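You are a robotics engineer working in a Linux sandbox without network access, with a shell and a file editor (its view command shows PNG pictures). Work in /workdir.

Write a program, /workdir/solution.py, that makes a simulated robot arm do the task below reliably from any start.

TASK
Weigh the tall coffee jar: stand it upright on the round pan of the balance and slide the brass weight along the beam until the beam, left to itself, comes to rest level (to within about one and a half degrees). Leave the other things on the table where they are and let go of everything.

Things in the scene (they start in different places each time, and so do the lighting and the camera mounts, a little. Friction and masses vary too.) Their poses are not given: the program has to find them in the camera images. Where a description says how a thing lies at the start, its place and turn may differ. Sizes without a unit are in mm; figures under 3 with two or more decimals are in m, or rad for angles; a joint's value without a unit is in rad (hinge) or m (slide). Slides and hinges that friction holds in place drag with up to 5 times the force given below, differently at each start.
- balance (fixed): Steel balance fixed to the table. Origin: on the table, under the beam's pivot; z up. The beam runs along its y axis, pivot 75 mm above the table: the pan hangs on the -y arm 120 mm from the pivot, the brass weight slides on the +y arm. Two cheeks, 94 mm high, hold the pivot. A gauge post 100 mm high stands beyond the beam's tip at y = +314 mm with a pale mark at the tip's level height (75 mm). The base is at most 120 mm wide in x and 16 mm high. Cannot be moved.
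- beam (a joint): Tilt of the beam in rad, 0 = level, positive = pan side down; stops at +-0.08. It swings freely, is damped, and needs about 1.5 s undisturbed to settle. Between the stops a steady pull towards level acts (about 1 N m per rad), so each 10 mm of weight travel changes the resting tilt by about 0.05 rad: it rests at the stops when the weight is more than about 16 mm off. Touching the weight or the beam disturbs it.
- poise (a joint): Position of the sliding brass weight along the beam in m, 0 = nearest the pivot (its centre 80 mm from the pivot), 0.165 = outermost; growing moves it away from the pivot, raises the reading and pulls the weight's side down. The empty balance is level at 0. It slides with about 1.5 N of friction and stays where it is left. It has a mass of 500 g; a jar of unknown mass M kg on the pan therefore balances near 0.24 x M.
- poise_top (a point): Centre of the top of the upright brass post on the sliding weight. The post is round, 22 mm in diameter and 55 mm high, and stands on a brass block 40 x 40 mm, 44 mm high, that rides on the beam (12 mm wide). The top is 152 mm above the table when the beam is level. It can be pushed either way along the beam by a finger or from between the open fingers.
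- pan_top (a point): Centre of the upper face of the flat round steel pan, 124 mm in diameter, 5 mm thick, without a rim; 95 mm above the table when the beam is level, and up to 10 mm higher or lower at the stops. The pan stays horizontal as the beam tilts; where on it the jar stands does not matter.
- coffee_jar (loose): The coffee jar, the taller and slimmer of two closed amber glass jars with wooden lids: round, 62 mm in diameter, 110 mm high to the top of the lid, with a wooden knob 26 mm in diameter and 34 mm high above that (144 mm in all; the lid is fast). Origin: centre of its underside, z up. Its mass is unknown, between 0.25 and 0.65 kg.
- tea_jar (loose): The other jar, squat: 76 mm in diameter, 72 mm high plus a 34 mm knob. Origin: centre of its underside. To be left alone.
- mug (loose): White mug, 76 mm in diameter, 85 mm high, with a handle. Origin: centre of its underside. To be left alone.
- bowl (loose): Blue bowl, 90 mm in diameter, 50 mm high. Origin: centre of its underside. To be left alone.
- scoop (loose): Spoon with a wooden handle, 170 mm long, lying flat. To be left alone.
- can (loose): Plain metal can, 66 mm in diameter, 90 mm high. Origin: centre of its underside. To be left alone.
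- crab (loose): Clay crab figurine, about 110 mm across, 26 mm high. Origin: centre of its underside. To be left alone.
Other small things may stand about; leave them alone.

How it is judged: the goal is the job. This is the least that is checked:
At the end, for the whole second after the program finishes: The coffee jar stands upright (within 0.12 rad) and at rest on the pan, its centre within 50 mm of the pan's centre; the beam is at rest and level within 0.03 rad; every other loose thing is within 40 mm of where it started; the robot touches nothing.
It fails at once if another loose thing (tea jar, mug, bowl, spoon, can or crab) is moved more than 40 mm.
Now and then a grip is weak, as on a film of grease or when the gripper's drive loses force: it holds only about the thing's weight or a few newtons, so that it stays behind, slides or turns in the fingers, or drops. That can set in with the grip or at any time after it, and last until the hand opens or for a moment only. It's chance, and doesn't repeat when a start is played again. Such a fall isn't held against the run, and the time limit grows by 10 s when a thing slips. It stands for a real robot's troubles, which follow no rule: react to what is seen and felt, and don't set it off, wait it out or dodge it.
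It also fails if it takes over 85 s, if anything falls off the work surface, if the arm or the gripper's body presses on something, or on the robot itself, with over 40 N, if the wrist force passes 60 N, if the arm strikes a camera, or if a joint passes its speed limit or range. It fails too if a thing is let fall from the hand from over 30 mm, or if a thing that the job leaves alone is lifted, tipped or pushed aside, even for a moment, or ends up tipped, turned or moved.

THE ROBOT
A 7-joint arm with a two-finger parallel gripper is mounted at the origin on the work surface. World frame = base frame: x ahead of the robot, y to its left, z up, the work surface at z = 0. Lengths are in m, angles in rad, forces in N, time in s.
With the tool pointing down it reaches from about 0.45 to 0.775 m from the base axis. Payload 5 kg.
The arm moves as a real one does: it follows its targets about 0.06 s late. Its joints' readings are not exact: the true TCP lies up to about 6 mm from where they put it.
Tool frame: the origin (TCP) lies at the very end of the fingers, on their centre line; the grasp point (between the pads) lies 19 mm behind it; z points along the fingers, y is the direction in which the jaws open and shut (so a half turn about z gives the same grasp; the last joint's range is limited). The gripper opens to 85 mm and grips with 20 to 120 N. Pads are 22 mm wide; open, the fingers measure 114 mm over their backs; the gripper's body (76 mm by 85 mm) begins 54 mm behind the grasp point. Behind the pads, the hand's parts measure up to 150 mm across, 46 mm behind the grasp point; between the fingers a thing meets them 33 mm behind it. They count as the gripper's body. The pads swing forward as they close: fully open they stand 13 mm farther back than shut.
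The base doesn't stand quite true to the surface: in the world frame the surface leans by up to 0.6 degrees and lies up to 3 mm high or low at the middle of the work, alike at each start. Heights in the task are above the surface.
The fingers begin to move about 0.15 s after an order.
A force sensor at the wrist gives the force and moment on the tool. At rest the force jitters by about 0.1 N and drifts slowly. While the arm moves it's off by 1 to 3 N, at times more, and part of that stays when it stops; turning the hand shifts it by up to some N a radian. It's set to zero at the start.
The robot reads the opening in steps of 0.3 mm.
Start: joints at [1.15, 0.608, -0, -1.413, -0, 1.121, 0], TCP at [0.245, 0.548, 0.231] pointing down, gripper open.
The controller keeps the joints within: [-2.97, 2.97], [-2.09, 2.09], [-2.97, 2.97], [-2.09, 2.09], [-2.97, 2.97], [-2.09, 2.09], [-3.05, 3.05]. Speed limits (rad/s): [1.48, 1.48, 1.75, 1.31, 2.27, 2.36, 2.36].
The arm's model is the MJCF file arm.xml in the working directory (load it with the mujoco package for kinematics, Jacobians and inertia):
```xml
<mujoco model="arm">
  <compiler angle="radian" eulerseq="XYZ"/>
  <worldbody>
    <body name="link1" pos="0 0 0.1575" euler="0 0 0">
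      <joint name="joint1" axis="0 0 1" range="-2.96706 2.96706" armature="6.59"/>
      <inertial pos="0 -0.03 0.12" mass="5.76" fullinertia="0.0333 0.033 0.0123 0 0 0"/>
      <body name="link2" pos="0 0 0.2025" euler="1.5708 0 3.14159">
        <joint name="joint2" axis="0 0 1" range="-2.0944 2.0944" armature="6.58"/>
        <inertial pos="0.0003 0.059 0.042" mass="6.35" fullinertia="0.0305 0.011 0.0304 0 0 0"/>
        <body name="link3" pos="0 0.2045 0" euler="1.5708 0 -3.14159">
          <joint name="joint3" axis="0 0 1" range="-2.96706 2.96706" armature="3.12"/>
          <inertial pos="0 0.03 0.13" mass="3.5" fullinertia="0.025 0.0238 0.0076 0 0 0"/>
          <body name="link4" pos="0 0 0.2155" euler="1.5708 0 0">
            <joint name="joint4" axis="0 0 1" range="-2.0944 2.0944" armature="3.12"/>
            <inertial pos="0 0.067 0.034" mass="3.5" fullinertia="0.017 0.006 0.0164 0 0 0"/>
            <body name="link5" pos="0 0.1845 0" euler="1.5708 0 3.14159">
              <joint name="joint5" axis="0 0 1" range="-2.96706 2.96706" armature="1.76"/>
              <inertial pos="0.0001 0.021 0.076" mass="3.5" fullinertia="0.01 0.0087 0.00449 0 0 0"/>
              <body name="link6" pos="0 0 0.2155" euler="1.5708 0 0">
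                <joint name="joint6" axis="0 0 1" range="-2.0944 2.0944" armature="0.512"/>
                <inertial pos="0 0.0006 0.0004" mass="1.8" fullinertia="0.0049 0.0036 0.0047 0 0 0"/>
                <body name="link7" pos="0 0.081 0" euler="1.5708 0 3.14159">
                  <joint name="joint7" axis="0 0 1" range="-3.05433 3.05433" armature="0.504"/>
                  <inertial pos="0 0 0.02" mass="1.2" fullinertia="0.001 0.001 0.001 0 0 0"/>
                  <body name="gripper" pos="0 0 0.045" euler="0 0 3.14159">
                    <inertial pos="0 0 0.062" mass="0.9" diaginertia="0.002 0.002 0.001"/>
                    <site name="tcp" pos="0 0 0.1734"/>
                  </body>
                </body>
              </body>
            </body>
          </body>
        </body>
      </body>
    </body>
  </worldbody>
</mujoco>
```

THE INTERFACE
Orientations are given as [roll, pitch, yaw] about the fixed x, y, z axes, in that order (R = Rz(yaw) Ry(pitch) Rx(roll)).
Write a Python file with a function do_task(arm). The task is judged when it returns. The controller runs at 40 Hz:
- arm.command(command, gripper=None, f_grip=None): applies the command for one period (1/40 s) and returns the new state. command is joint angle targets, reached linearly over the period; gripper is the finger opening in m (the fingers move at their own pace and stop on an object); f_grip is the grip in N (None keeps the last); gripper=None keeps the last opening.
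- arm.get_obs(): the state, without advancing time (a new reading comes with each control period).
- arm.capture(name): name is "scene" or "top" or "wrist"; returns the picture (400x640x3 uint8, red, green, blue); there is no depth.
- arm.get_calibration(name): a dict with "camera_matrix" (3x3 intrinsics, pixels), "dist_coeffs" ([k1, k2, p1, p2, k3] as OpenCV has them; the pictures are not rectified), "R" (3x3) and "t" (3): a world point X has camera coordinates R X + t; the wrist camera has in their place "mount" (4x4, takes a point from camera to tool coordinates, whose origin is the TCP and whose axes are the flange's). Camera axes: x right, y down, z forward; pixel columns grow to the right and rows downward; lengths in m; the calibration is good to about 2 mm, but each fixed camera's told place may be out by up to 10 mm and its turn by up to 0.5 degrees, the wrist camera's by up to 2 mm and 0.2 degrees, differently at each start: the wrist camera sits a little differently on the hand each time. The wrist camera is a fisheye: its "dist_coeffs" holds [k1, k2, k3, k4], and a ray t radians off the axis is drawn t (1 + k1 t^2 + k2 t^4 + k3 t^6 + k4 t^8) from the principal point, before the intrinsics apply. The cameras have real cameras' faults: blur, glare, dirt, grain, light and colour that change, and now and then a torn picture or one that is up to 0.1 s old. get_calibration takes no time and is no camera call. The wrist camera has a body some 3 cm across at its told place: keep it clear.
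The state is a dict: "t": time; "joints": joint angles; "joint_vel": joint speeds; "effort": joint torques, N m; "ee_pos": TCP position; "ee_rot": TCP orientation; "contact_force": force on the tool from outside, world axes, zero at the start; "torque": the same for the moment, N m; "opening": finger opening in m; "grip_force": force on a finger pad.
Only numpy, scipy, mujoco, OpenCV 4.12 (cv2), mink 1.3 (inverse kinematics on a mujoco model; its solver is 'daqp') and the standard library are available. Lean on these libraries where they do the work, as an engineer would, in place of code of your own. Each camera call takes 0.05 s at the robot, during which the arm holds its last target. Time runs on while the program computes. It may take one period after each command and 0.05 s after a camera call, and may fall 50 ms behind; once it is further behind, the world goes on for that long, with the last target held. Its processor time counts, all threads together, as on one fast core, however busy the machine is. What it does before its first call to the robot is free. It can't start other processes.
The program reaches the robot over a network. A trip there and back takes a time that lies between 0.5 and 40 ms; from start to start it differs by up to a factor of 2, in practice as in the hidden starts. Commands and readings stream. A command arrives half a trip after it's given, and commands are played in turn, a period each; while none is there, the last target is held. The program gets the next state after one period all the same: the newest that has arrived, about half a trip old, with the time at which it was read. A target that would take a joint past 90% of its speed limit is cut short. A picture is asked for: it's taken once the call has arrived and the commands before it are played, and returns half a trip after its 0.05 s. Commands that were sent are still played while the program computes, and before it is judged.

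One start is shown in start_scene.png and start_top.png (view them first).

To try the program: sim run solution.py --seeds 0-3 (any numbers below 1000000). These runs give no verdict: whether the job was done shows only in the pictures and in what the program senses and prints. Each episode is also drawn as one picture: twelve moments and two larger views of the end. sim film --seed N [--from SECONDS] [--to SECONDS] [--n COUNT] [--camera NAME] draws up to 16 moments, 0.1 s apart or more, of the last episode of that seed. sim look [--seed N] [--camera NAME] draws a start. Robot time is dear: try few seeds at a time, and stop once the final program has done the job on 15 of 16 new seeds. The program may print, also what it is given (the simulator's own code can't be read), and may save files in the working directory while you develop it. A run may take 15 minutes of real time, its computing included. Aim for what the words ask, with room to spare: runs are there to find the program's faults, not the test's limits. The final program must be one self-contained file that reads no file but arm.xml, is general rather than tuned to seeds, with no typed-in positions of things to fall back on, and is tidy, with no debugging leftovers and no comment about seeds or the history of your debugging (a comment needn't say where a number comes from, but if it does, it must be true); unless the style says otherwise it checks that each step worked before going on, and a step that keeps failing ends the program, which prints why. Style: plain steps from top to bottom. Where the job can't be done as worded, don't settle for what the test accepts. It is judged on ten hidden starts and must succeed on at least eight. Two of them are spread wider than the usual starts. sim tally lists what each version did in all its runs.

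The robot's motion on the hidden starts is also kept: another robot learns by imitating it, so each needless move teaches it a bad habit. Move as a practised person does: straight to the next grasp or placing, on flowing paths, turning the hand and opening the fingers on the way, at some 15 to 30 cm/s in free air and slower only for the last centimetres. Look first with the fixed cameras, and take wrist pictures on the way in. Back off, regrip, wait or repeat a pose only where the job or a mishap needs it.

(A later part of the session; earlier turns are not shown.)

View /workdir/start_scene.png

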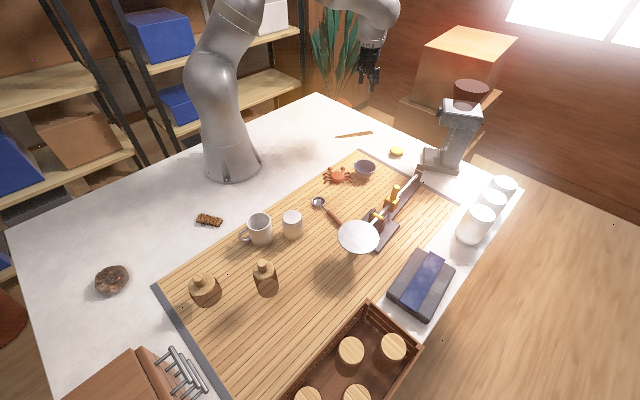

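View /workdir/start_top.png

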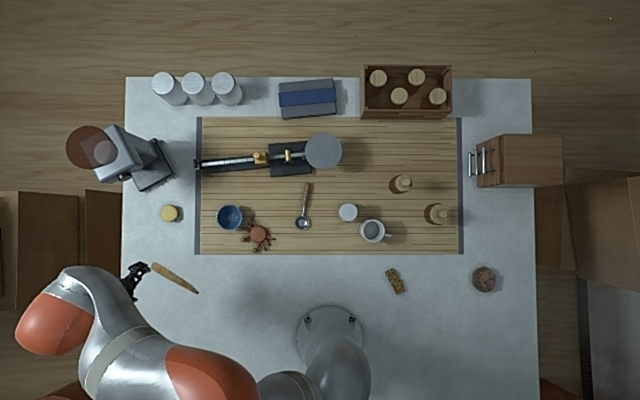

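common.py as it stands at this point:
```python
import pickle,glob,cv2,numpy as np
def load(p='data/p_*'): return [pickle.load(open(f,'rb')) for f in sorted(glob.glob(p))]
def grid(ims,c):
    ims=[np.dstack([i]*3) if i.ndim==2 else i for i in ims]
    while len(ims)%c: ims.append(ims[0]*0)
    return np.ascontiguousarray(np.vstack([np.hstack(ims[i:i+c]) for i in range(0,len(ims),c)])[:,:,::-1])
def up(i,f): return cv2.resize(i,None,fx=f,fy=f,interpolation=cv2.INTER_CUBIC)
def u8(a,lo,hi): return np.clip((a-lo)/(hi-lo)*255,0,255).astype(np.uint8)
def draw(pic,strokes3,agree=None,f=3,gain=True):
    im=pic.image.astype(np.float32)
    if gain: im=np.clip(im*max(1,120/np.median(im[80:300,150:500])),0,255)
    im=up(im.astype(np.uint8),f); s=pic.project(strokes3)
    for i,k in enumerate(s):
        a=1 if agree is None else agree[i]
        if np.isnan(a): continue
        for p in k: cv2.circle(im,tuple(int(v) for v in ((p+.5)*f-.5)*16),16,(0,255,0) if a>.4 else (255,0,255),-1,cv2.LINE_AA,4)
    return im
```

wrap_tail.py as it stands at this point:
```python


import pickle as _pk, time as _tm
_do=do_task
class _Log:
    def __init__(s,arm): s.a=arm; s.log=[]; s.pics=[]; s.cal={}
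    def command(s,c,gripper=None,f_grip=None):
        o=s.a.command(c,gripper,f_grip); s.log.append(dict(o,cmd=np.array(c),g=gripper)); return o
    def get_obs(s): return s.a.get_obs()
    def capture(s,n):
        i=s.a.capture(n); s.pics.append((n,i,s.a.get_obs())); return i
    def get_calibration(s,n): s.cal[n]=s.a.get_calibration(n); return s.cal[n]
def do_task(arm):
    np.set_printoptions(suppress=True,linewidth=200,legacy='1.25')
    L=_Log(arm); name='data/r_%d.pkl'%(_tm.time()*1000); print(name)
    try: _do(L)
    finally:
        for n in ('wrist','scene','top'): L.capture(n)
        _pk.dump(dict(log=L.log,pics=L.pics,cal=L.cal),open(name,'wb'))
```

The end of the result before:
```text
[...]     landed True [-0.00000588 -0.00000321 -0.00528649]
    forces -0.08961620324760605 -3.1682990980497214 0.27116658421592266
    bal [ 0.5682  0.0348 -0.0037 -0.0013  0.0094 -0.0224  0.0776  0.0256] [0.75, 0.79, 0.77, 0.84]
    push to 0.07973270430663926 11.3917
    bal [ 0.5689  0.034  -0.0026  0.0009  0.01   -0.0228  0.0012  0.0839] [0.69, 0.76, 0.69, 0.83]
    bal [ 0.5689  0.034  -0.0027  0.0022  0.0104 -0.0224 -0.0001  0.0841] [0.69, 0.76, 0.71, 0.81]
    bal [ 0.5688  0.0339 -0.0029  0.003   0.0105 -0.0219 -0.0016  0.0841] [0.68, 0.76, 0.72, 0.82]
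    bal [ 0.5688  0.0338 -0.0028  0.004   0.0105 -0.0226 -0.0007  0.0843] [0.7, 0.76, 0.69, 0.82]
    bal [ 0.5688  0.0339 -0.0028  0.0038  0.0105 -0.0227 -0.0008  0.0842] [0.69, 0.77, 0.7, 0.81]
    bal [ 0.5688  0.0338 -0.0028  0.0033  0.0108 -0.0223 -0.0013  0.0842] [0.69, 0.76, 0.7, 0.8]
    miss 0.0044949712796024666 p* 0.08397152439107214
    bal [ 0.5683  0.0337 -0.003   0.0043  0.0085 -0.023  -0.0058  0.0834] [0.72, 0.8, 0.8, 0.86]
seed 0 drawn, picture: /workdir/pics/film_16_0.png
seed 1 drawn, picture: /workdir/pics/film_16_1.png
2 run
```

```bash
cd /workdir; sed -i "s|name='data/r_%d.pkl'%(_tm.time()\*1000)|name='data/r_%d_%04d.pkl'%(_tm.time(),int(abs(arm.get_calibration('top')['t'][0])*1e7)%10000)|" wrap_tail.py; python - <<'E'
from common import *
np.set_printoptions(suppress=True,linewidth=200)
d=load('data/r_*')[0]
for i,o in enumerate(d['log']):
    if 4<o['t']<15 and (i%2==0 or abs(o['contact_force'][2])>7): print(round(o['t'],2),o['ee_pos'].round(4),o['contact_force'].round(2),round(o['opening'],4),round(o['grip_force'],1))
cv2.imwrite('pics/w0.png',grid([p[1] for p in d['pics'] if p[0]=='wrist'][:4]+[p[1] for p in d['pics'][-3:-1]],3))
E
```

View /workdir/pics/w0.png

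View /workdir/pics/film_16_1.png

```text
4.03 [ 0.6038 -0.2723  0.1965] [-0.5   0.17  0.84] 0.0649 0.0
4.08 [ 0.6058 -0.2861  0.1953] [ 0.86 -1.89  0.24] 0.0649 0.0
4.13 [ 0.6077 -0.2996  0.1941] [ 0.51 -3.74 -0.45] 0.0649 0.0
4.18 [ 0.6095 -0.3124  0.193 ] [ 0.98 -3.15 -0.  ] 0.0649 0.0
4.23 [ 0.6111 -0.3238  0.1919] [ 0.51 -2.82  0.39] 0.0649 0.0
4.28 [ 0.6125 -0.3336  0.191 ] [ 0.59 -1.8  -0.16] 0.0649 0.0
4.33 [ 0.6136 -0.3416  0.1903] [-0.03 -1.75 -0.16] 0.0649 0.0
4.38 [ 0.6146 -0.3479  0.1898] [-0.57 -1.14 -0.17] 0.0649 0.0
4.43 [ 0.6152 -0.3524  0.1893] [ 0.07 -1.54 -0.29] 0.0649 0.0
4.48 [ 0.6156 -0.3552  0.1891] [ 0.53 -1.24 -0.48] 0.0649 0.0
4.53 [ 0.6158 -0.3566  0.1889] [ 0.61 -0.8  -0.33] 0.0649 0.0
4.66 [ 0.616  -0.3571  0.189 ] [ 0.39 -0.42  0.21] 0.0649 0.0
4.71 [ 0.616  -0.357   0.1889] [ 0.29 -0.46  0.47] 0.0649 0.0
4.76 [ 0.6159 -0.357   0.1884] [ 0.37 -0.63  0.8 ] 0.0649 0.0
4.81 [ 0.6157 -0.3569  0.1869] [ 0.41 -0.98  1.01] 0.0625 0.0
4.86 [ 0.6152 -0.3568  0.184 ] [ 1.01 -1.07  1.27] 0.0555 0.0
4.91 [ 0.6145 -0.3565  0.1793] [ 1.35 -0.75  1.48] 0.0503 0.0
4.96 [ 0.6135 -0.3562  0.1733] [ 0.59 -0.51  1.26] 0.05 0.0
5.01 [ 0.6124 -0.3558  0.1662] [ 1.14 -1.05  0.45] 0.05 0.0
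5.06 [ 0.6114 -0.3555  0.1588] [ 0.26 -1.21 -0.59] 0.05 0.0
5.11 [ 0.6105 -0.3552  0.1513] [-0.87 -0.59 -0.81] 0.05 0.0
5.16 [ 0.6099 -0.355   0.1438] [-1.13 -1.29 -1.55] 0.05 0.0
5.21 [ 0.6094 -0.3548  0.1364] [ 0.51 -1.54 -0.72] 0.05 0.0
5.26 [ 0.609  -0.3547  0.1293] [ 0.55 -1.21 -0.39] 0.05 0.0
5.31 [ 0.6088 -0.3547  0.1231] [ 0.85 -1.25 -1.97] 0.05 0.0
5.36 [ 0.6087 -0.3546  0.1181] [ 0.19 -0.16 -0.72] 0.05 0.0
5.41 [ 0.6087 -0.3546  0.1145] [-0.06  0.2  -1.36] 0.05 0.0
5.46 [ 0.6087 -0.3546  0.1118] [-0.05 -0.79 -0.12] 0.05 0.0
5.51 [ 0.6087 -0.3546  0.1096] [ 0.18 -0.92 -0.17] 0.05 0.0
5.56 [ 0.6087 -0.3546  0.1081] [ 0.59 -0.42 -0.21] 0.05 0.0
5.61 [ 0.6087 -0.3546  0.1074] [ 0.44 -0.26 -0.34] 0.05 0.0
5.66 [ 0.6088 -0.3546  0.1072] [ 0.53 -0.38 -0.18] 0.05 0.0
5.71 [ 0.6088 -0.3546  0.1072] [ 0.44 -0.58  0.13] 0.05 0.0
5.76 [ 0.6088 -0.3547  0.1072] [ 0.44 -0.51  0.02] 0.05 0.0
5.81 [ 0.6088 -0.3547  0.1072] [ 0.47 -0.21 -0.18] 0.0441 0.0
5.86 [ 0.6088 -0.3547  0.1072] [-1.83 -3.87  6.86] 0.0368 4.6
5.88 [ 0.6089 -0.3549  0.1074] [-1.89 -5.49 16.89] 0.033 8.3
5.91 [ 0.609  -0.355   0.1077] [ 0.29  5.48 21.83] 0.0295 10.8
5.93 [ 0.6093 -0.3548  0.108 ] [ 1.04  6.72 26.78] 0.0257 15.4
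5.96 [ 0.6094 -0.3549  0.1081] [ 1.34 -0.47 16.49] 0.025 42.3
5.98 [ 0.6094 -0.3549  0.1081] [ 0.81  0.51 17.15] 0.025 42.1
6.01 [ 0.6094 -0.3549  0.1081] [ 0.88  0.53 16.65] 0.025 42.0
6.03 [ 0.6094 -0.3549  0.1081] [ 1.01  0.42 16.55] 0.025 42.0
6.06 [ 0.6094 -0.3549  0.1081] [ 0.98  0.42 16.59] 0.025 42.0
6.08 [ 0.6094 -0.3549  0.1081] [ 1.04  0.45 16.25] 0.025 42.0
6.11 [ 0.6094 -0.3549  0.1081] [ 1.08  0.1  14.92] 0.025 41.6
6.13 [ 0.6093 -0.3549  0.1082] [ 1.18 -0.3  11.58] 0.025 40.8
6.16 [ 0.6093 -0.3549  0.1082] [ 1.35 -1.13  5.75] 0.025 40.5
6.21 [ 0.6089 -0.3547  0.1087] [-0.11 -0.79 -6.33] 0.025 40.1
6.26 [ 0.6086 -0.3545  0.1105] [-0.4  -0.93 -6.48] 0.025 40.1
6.31 [ 0.6085 -0.3545  0.1142] [-0.5  -1.03 -6.78] 0.025 40.0
6.36 [ 0.6085 -0.3545  0.1198] [ 0.29 -0.72 -6.59] 0.025 40.0
6.41 [ 0.6085 -0.3545  0.1272] [ 0.12 -0.49 -6.69] 0.025 40.0
6.43 [ 0.6085 -0.3545  0.1316] [-0.49 -0.59 -7.02] 0.025 40.0
6.46 [ 0.6085 -0.3545  0.1364] [ 0.21 -0.74 -7.14] 0.025 40.0
6.51 [ 0.6085 -0.3545  0.1473] [-1.84 -1.17 -6.93] 0.025 40.0
6.56 [ 0.6086 -0.3545  0.1597] [-1.8  -2.33 -6.12] 0.025 40.1
6.61 [ 0.6086 -0.3545  0.1732] [-0.27 -0.75 -5.34] 0.025 40.1
6.66 [ 0.6087 -0.3546  0.1872] [ 2.34 -0.48 -4.55] 0.025 40.1
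6.71 [ 0.6087 -0.3546  0.2009] [ 1.93 -0.45 -2.65] 0.025 40.1
6.76 [ 0.6088 -0.3546  0.2138] [ 0.48 -1.38 -2.77] 0.025 40.1
6.81 [ 0.6085 -0.354   0.2253] [ 1.53 -3.26 -2.89] 0.025 40.0
6.86 [ 0.6075 -0.3519  0.2348] [ 1.9  -2.96 -1.5 ] 0.025 40.0
6.91 [ 0.6057 -0.3479  0.2423] [ 0.47 -2.05 -1.54] 0.025 40.0
6.96 [ 0.6031 -0.3419  0.2478] [ 0.78 -2.96 -1.95] 0.025 40.0
7.01 [ 0.5997 -0.334   0.2512] [ 1.05 -2.76 -1.82] 0.025 40.0
7.06 [ 0.5955 -0.3244  0.2527] [ 0.82 -2.54 -2.45] 0.025 40.0
7.11 [ 0.5906 -0.3133  0.2529] [ 0.36 -0.38 -3.57] 0.025 40.1
7.16 [ 0.5854 -0.3015  0.2528] [ 1.23  0.83 -2.45] 0.025 40.1
7.21 [ 0.5802 -0.2895  0.2528] [ 0.26 -0.59 -4.03] 0.025 40.1
7.26 [ 0.5748 -0.2772  0.2528] [ 0.38 -0.1  -5.01] 0.025 40.1
7.31 [ 0.5692 -0.2645  0.2528] [ 0.84 -0.35 -4.3 ] 0.025 40.1
7.36 [ 0.5636 -0.2517  0.2528] [ 1.01 -0.7  -3.69] 0.025 40.1
7.41 [ 0.558  -0.2389  0.2528] [-0.21  0.54 -3.97] 0.025 40.1
7.46 [ 0.5523 -0.226   0.2528] [ 0.18  0.9  -4.3 ] 0.025 40.1
7.51 [ 0.5467 -0.2132  0.2528] [-0.04 -0.15 -4.91] 0.025 40.1
7.56 [ 0.5411 -0.2004  0.2529] [ 0.84  0.39 -5.04] 0.025 40.1
7.61 [ 0.5356 -0.188   0.2529] [-0.16  0.23 -5.48] 0.025 40.1
7.66 [ 0.5306 -0.1764  0.2528] [-0.99  0.34 -4.29] 0.025 40.2
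7.71 [ 0.5261 -0.1662  0.2524] [-0.73  2.22 -3.71] 0.025 40.2
7.76 [ 0.5224 -0.1576  0.251 ] [-0.92  1.93 -2.6 ] 0.025 40.2
7.81 [ 0.5195 -0.1509  0.2486] [-0.09  2.36 -3.91] 0.025 40.2
7.86 [ 0.5175 -0.1465  0.2453] [-0.03  2.05 -3.42] 0.025 40.2
7.91 [ 0.5165 -0.1443  0.2419] [-0.45  2.12 -4.78] 0.025 40.2
7.96 [ 0.5161 -0.1437  0.2395] [ 0.01  0.17 -5.84] 0.025 40.1
8.01 [ 0.516  -0.1436  0.2383] [ 0.04 -0.65 -5.29] 0.025 40.1
8.13 [ 0.5161 -0.1437  0.2378] [ 0.54 -0.5  -4.59] 0.025 40.1
8.18 [ 0.5161 -0.1437  0.2378] [ 0.48 -0.51 -4.33] 0.025 40.1
8.23 [ 0.5161 -0.1437  0.2378] [ 0.56 -0.4  -4.26] 0.025 40.1
8.28 [ 0.5161 -0.1437  0.2378] [ 0.39 -0.45 -4.43] 0.025 40.1
8.33 [ 0.5161 -0.1437  0.2378] [ 0.51 -0.64 -4.46] 0.025 40.1
8.38 [ 0.5161 -0.1437  0.2378] [ 0.33 -0.27 -4.26] 0.025 40.1
8.43 [ 0.5161 -0.1438  0.2377] [ 0.18 -0.56 -3.94] 0.025 40.1
8.48 [ 0.5162 -0.1439  0.2372] [ 0.32 -0.29 -3.2 ] 0.025 40.1
8.53 [ 0.5163 -0.1443  0.2359] [ 0.4   0.2  -3.68] 0.025 40.1
8.58 [ 0.5163 -0.1448  0.2337] [ 0.43 -0.14 -4.28] 0.025 40.1
8.63 [ 0.5164 -0.1454  0.231 ] [ 0.57 -1.47 -5.01] 0.025 40.1
8.68 [ 0.5165 -0.146   0.228 ] [ 0.37 -0.94 -4.83] 0.025 40.1
8.73 [ 0.5165 -0.1465  0.225 ] [ 1.08 -0.35 -3.93] 0.025 40.1
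8.78 [ 0.5166 -0.1469  0.2221] [ 1.49 -0.33 -4.51] 0.025 40.1
8.83 [ 0.5166 -0.1473  0.2191] [ 0.18 -0.31 -4.93] 0.025 40.1
8.88 [ 0.5167 -0.1477  0.2161] [ 0.19 -0.43 -4.79] 0.025 40.1
8.93 [ 0.5167 -0.148   0.2131] [-0.72 -0.5  -4.1 ] 0.025 40.1
8.98 [ 0.5168 -0.1482  0.2102] [-0.12 -0.61 -1.6 ] 0.025 40.5
9.03 [ 0.5168 -0.1484  0.2073] [ 0.13 -0.95 -1.9 ] 0.025 40.5
9.08 [ 0.5168 -0.1486  0.2048] [-0.46 -0.79 -2.91] 0.025 40.5
9.13 [ 0.5168 -0.1487  0.2029] [ 0.44 -0.46 -3.02] 0.025 40.4
9.18 [ 0.5168 -0.1487  0.2016] [ 0.27 -0.35 -2.83] 0.025 40.5
9.23 [ 0.5168 -0.1488  0.2005] [ 0.11 -0.16 -2.71] 0.025 40.5
9.28 [ 0.5169 -0.1488  0.1996] [ 0.36 -0.28 -2.3 ] 0.025 40.5
9.33 [ 0.5169 -0.1488  0.1986] [ 0.55 -0.15 -2.49] 0.025 40.5
9.38 [ 0.5169 -0.1489  0.1976] [ 0.5  -0.09 -2.25] 0.025 40.5
9.43 [ 0.5169 -0.1489  0.1966] [ 0.41 -0.02 -2.01] 0.025 40.5
9.48 [ 0.5169 -0.1489  0.1956] [ 0.32 -0.26 -2.03] 0.025 40.5
9.53 [ 0.5169 -0.1489  0.1946] [ 0.72 -0.2  -2.52] 0.025 40.5
9.58 [ 0.5169 -0.1489  0.1936] [ 0.36  0.02 -0.59] 0.025 40.7
9.63 [ 0.517  -0.1489  0.1928] [0.53 0.93 8.06] 0.025 42.9
9.66 [ 0.5171 -0.1489  0.1925] [ 0.18  0.86 10.64] 0.025 43.7
9.68 [ 0.5172 -0.1489  0.1923] [-0.13  1.22 11.87] 0.025 44.1
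9.71 [ 0.5172 -0.1489  0.1922] [-0.42  1.28 12.21] 0.025 44.3
9.73 [ 0.5172 -0.1489  0.1922] [-0.57  1.24 12.38] 0.025 44.3
9.76 [ 0.5172 -0.1489  0.1922] [-0.58  1.06 12.41] 0.025 44.3
9.78 [ 0.5172 -0.1489  0.1923] [-0.63  1.11 12.14] 0.025 44.3
9.81 [ 0.5172 -0.1489  0.1922] [0.77 1.76 9.49] 0.0274 4.5
9.83 [ 0.5172 -0.1489  0.1922] [1.09 1.38 7.06] 0.0309 3.4
9.88 [ 0.5172 -0.1489  0.1921] [ 0.64 -0.18  1.2 ] 0.0382 0.5
9.93 [ 0.5171 -0.149   0.192 ] [ 0.05 -0.61  0.12] 0.0451 0.0
9.98 [ 0.517  -0.149   0.1919] [ 0.26 -0.64  0.14] 0.0458 0.0
10.03 [ 0.517  -0.149   0.1919] [ 0.4  -0.68  0.13] 0.0462 0.0
10.08 [ 0.517  -0.149   0.1919] [ 0.36 -0.62  0.21] 0.0462 0.0
10.13 [ 0.517  -0.149   0.1919] [ 0.4  -0.89  0.21] 0.0462 0.0
10.18 [ 0.517  -0.149   0.1919] [ 0.32 -0.68 -0.1 ] 0.0462 0.0
10.23 [ 0.517  -0.149   0.1922] [ 0.   -0.56 -0.31] 0.0462 0.0
10.28 [ 0.5169 -0.149   0.1932] [ 0.23 -0.91 -1.08] 0.0462 0.0
10.33 [ 0.5169 -0.1489  0.1954] [ 0.77 -0.75 -1.91] 0.0462 0.0
10.38 [ 0.5168 -0.1489  0.1992] [ 0.24 -0.5  -2.03] 0.0462 0.0
10.43 [ 0.5168 -0.1489  0.2048] [ 0.84 -0.13 -1.53] 0.0462 0.0
10.48 [ 0.5169 -0.1489  0.2122] [ 1.12 -0.67 -1.1 ] 0.0462 0.0
10.53 [ 0.5169 -0.1488  0.2209] [ 0.83 -1.32  0.16] 0.0462 0.0
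10.58 [ 0.5173 -0.1481  0.2299] [-0.24 -2.34  1.49] 0.0462 0.0
10.63 [ 0.5181 -0.1457  0.238 ] [ 0.9  -3.74  1.69] 0.0462 0.0
10.68 [ 0.5195 -0.1413  0.244 ] [ 0.55 -2.65  3.33] 0.0462 0.0
10.73 [ 0.5216 -0.1349  0.2479] [ 0.45 -3.03  2.1 ] 0.0462 0.0
10.78 [ 0.5241 -0.1266  0.2494] [-1.54 -3.23  1.79] 0.0462 0.0
10.83 [ 0.5272 -0.1165  0.2491] [-0.61 -2.77 -0.09] 0.0462 0.0
10.88 [ 0.5306 -0.105   0.248 ] [ 0.01 -2.14  0.68] 0.0462 0.0
10.93 [ 0.5345 -0.0923  0.2468] [ 0.6  -2.46 -0.62] 0.0462 0.0
10.98 [ 0.5385 -0.079   0.2456] [ 0.64 -1.3  -0.09] 0.0462 0.0
11.03 [ 0.5426 -0.0656  0.2444] [ 0.86 -1.76  0.51] 0.0462 0.0
11.08 [ 0.5467 -0.0523  0.2432] [ 0.33 -1.52 -1.28] 0.0462 0.0
11.13 [ 0.5508 -0.0389  0.242 ] [-0.27 -1.32  0.4 ] 0.0462 0.0
11.18 [ 0.5548 -0.0256  0.2407] [-0.84  0.12 -1.2 ] 0.0462 0.0
11.23 [ 0.5589 -0.0122  0.2395] [-0.35  0.75  0.37] 0.0462 0.0
11.28 [0.563  0.0011 0.2383] [-0.65 -0.67  0.28] 0.0462 0.0
11.33 [0.5671 0.0144 0.2371] [-0.8  -0.69 -0.29] 0.0462 0.0
11.38 [0.571  0.0273 0.236 ] [ 0.29 -0.63 -0.25] 0.0462 0.0
11.43 [0.5746 0.0392 0.2348] [ 0.96 -0.39 -1.52] 0.0462 0.0
11.48 [0.5779 0.0498 0.2332] [ 0.78  1.15 -0.01] 0.0462 0.0
11.53 [0.5806 0.0584 0.23  ] [0.61 0.54 1.28] 0.0462 0.0
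11.58 [0.5826 0.0649 0.2248] [0.4  1.55 1.47] 0.0462 0.0
11.63 [0.5839 0.0693 0.2176] [0.77 0.55 2.97] 0.0462 0.0
11.68 [0.5845 0.0716 0.2089] [ 0.85 -0.23  1.66] 0.0462 0.0
11.73 [0.5847 0.0721 0.2   ] [ 1.78 -1.1  -0.15] 0.0462 0.0
11.78 [0.5846 0.0721 0.1919] [ 0.79 -1.45 -1.01] 0.0462 0.0
11.83 [0.5845 0.072  0.1856] [-0.22 -1.04 -1.66] 0.0462 0.0
11.88 [0.5845 0.0719 0.181 ] [ 0.19 -1.18 -1.89] 0.0462 0.0
11.93 [0.5845 0.0719 0.178 ] [ 1.33 -0.93 -1.07] 0.0462 0.0
11.98 [0.5845 0.0719 0.1766] [ 0.75 -0.51 -0.66] 0.0462 0.0
12.12 [0.5846 0.0719 0.1761] [ 0.61 -0.47  0.04] 0.0462 0.0
12.17 [0.5846 0.0719 0.1761] [ 0.43 -0.52  0.18] 0.0462 0.0
12.22 [0.5847 0.0718 0.1755] [ 0.34 -0.36  0.95] 0.0462 0.0
12.27 [0.5848 0.0715 0.1741] [0.05 0.05 1.16] 0.0462 0.0
12.32 [0.5848 0.0709 0.1712] [0.56 0.12 1.31] 0.0462 0.0
12.37 [0.5849 0.0701 0.1665] [0.36 0.2  0.65] 0.0462 0.0
12.42 [0.5849 0.0693 0.1604] [-0.67  0.76  0.94] 0.0462 0.0
12.47 [0.5849 0.0685 0.1533] [-0.32  0.76  0.95] 0.0462 0.0
12.52 [0.5849 0.0679 0.1459] [ 0.13  0.69 -0.05] 0.0462 0.0
12.57 [0.5849 0.0675 0.1384] [ 0.22  1.27 -0.14] 0.0462 0.0
12.62 [0.5849 0.0673 0.1314] [ 0.01 -0.04  0.2 ] 0.0462 0.0
12.67 [0.5848 0.0672 0.1253] [-0.4  -0.93 -1.26] 0.0462 0.0
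12.72 [0.5847 0.0672 0.1206] [-0.07 -0.84 -1.65] 0.0462 0.0
12.77 [0.5847 0.0672 0.1176] [ 0.07 -0.39 -0.95] 0.0462 0.0
12.82 [0.5847 0.0672 0.1161] [ 0.35 -0.44 -1.02] 0.0462 0.0
12.87 [0.5847 0.0673 0.1156] [ 0.4  -0.49 -0.19] 0.0462 0.0
12.92 [0.5848 0.0674 0.1156] [ 0.36 -0.77 -0.04] 0.0462 0.0
12.97 [0.585  0.0679 0.1156] [ 0.5  -1.46  0.52] 0.0462 0.0
13.02 [0.5855 0.0693 0.1158] [ 0.51 -2.39 -0.2 ] 0.0462 0.0
13.07 [0.5864 0.0721 0.1159] [ 0.54 -1.4  -0.03] 0.0462 0.0
13.12 [0.5877 0.0763 0.1162] [-0.51 -0.93  0.25] 0.0462 0.0
13.17 [0.5892 0.0812 0.1164] [ 0.35 -7.49 -1.12] 0.0462 3.3
13.22 [0.5909 0.0868 0.1167] [-1.43 -7.86 -1.7 ] 0.0462 3.6
13.27 [0.5927 0.0925 0.1171] [-1.89 -6.42 -3.04] 0.0462 3.5
13.32 [0.5944 0.0983 0.1174] [-0.69 -7.8  -3.01] 0.0462 3.5
13.37 [0.5962 0.104  0.1177] [-0.71 -6.91 -3.57] 0.0462 3.5
13.42 [0.598  0.1097 0.1181] [-0.48 -6.54 -2.91] 0.0462 3.5
13.47 [0.5997 0.1155 0.1184] [-1.62 -6.87 -2.63] 0.0462 3.5
13.52 [0.6015 0.1212 0.1188] [-1.45 -6.   -3.26] 0.0462 3.5
13.57 [0.6032 0.1268 0.1191] [-1.01 -6.3  -3.72] 0.0462 3.4
13.62 [0.6048 0.1318 0.1194] [-0.73 -5.69 -4.21] 0.0462 3.3
13.67 [0.606  0.1359 0.1196] [ 0.03 -5.8  -3.31] 0.0462 3.2
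13.72 [0.6069 0.1386 0.1198] [-0.48 -5.61 -3.53] 0.0462 3.2
13.77 [0.6074 0.1403 0.1199] [-0.44 -6.58 -2.81] 0.0462 3.3
13.82 [0.6078 0.1415 0.12  ] [-0.64 -7.27 -3.55] 0.0462 3.3
13.87 [0.6081 0.1427 0.1201] [-0.94 -6.97 -3.21] 0.0462 3.3
13.92 [0.6085 0.1438 0.1201] [-1.14 -7.21 -3.5 ] 0.0462 3.3
13.97 [0.6089 0.145  0.1202] [-1.32 -6.93 -2.88] 0.0462 3.3
14.02 [0.6092 0.1462 0.1203] [-1.04 -6.86 -3.18] 0.0462 3.3
14.07 [0.6096 0.1474 0.1203] [-0.62 -6.33 -3.13] 0.0462 3.3
14.12 [0.61   0.1485 0.1204] [-0.47 -6.81 -3.2 ] 0.0462 3.3
14.17 [0.6102 0.1494 0.1205] [-0.61 -6.19 -3.1 ] 0.0462 3.3
14.22 [0.6104 0.15   0.1205] [-0.44 -6.66 -3.46] 0.0462 3.3
14.27 [0.6105 0.1502 0.1205] [-0.81 -6.92 -3.38] 0.0462 3.3
14.32 [0.6105 0.1503 0.1205] [-0.77 -6.72 -3.36] 0.0462 3.3
14.37 [0.6105 0.1503 0.1205] [-0.77 -6.61 -3.28] 0.0462 3.2
14.42 [0.6105 0.1501 0.1205] [-0.06 -5.34 -2.78] 0.0462 2.6
14.47 [0.6104 0.1498 0.1206] [ 1.19 -1.14 -0.69] 0.0462 0.5
14.52 [0.61   0.1488 0.1206] [0.53 0.81 0.38] 0.0462 0.0
14.57 [0.6093 0.1468 0.1207] [ 0.43 -0.68  0.21] 0.0462 0.0
14.62 [0.6086 0.1447 0.1207] [ 0.09 -1.35 -0.1 ] 0.0462 0.0
14.67 [0.6083 0.1433 0.1207] [ 0.15 -1.27  0.01] 0.0462 0.0
14.72 [0.6081 0.1428 0.1207] [ 0.33 -0.84 -0.15] 0.0462 0.0
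14.77 [0.608  0.1427 0.1207] [ 0.54 -0.26 -0.12] 0.0462 0.0
14.82 [0.608  0.1427 0.1207] [ 0.36 -0.25 -0.18] 0.0462 0.0
14.87 [0.608  0.1428 0.1207] [ 0.33 -0.13 -0.32] 0.0462 0.0
14.92 [0.608  0.1428 0.1207] [ 0.53 -0.38 -0.23] 0.0462 0.0
14.97 [0.608  0.1428 0.1207] [ 0.39 -0.33 -0.11] 0.0462 0.0
```

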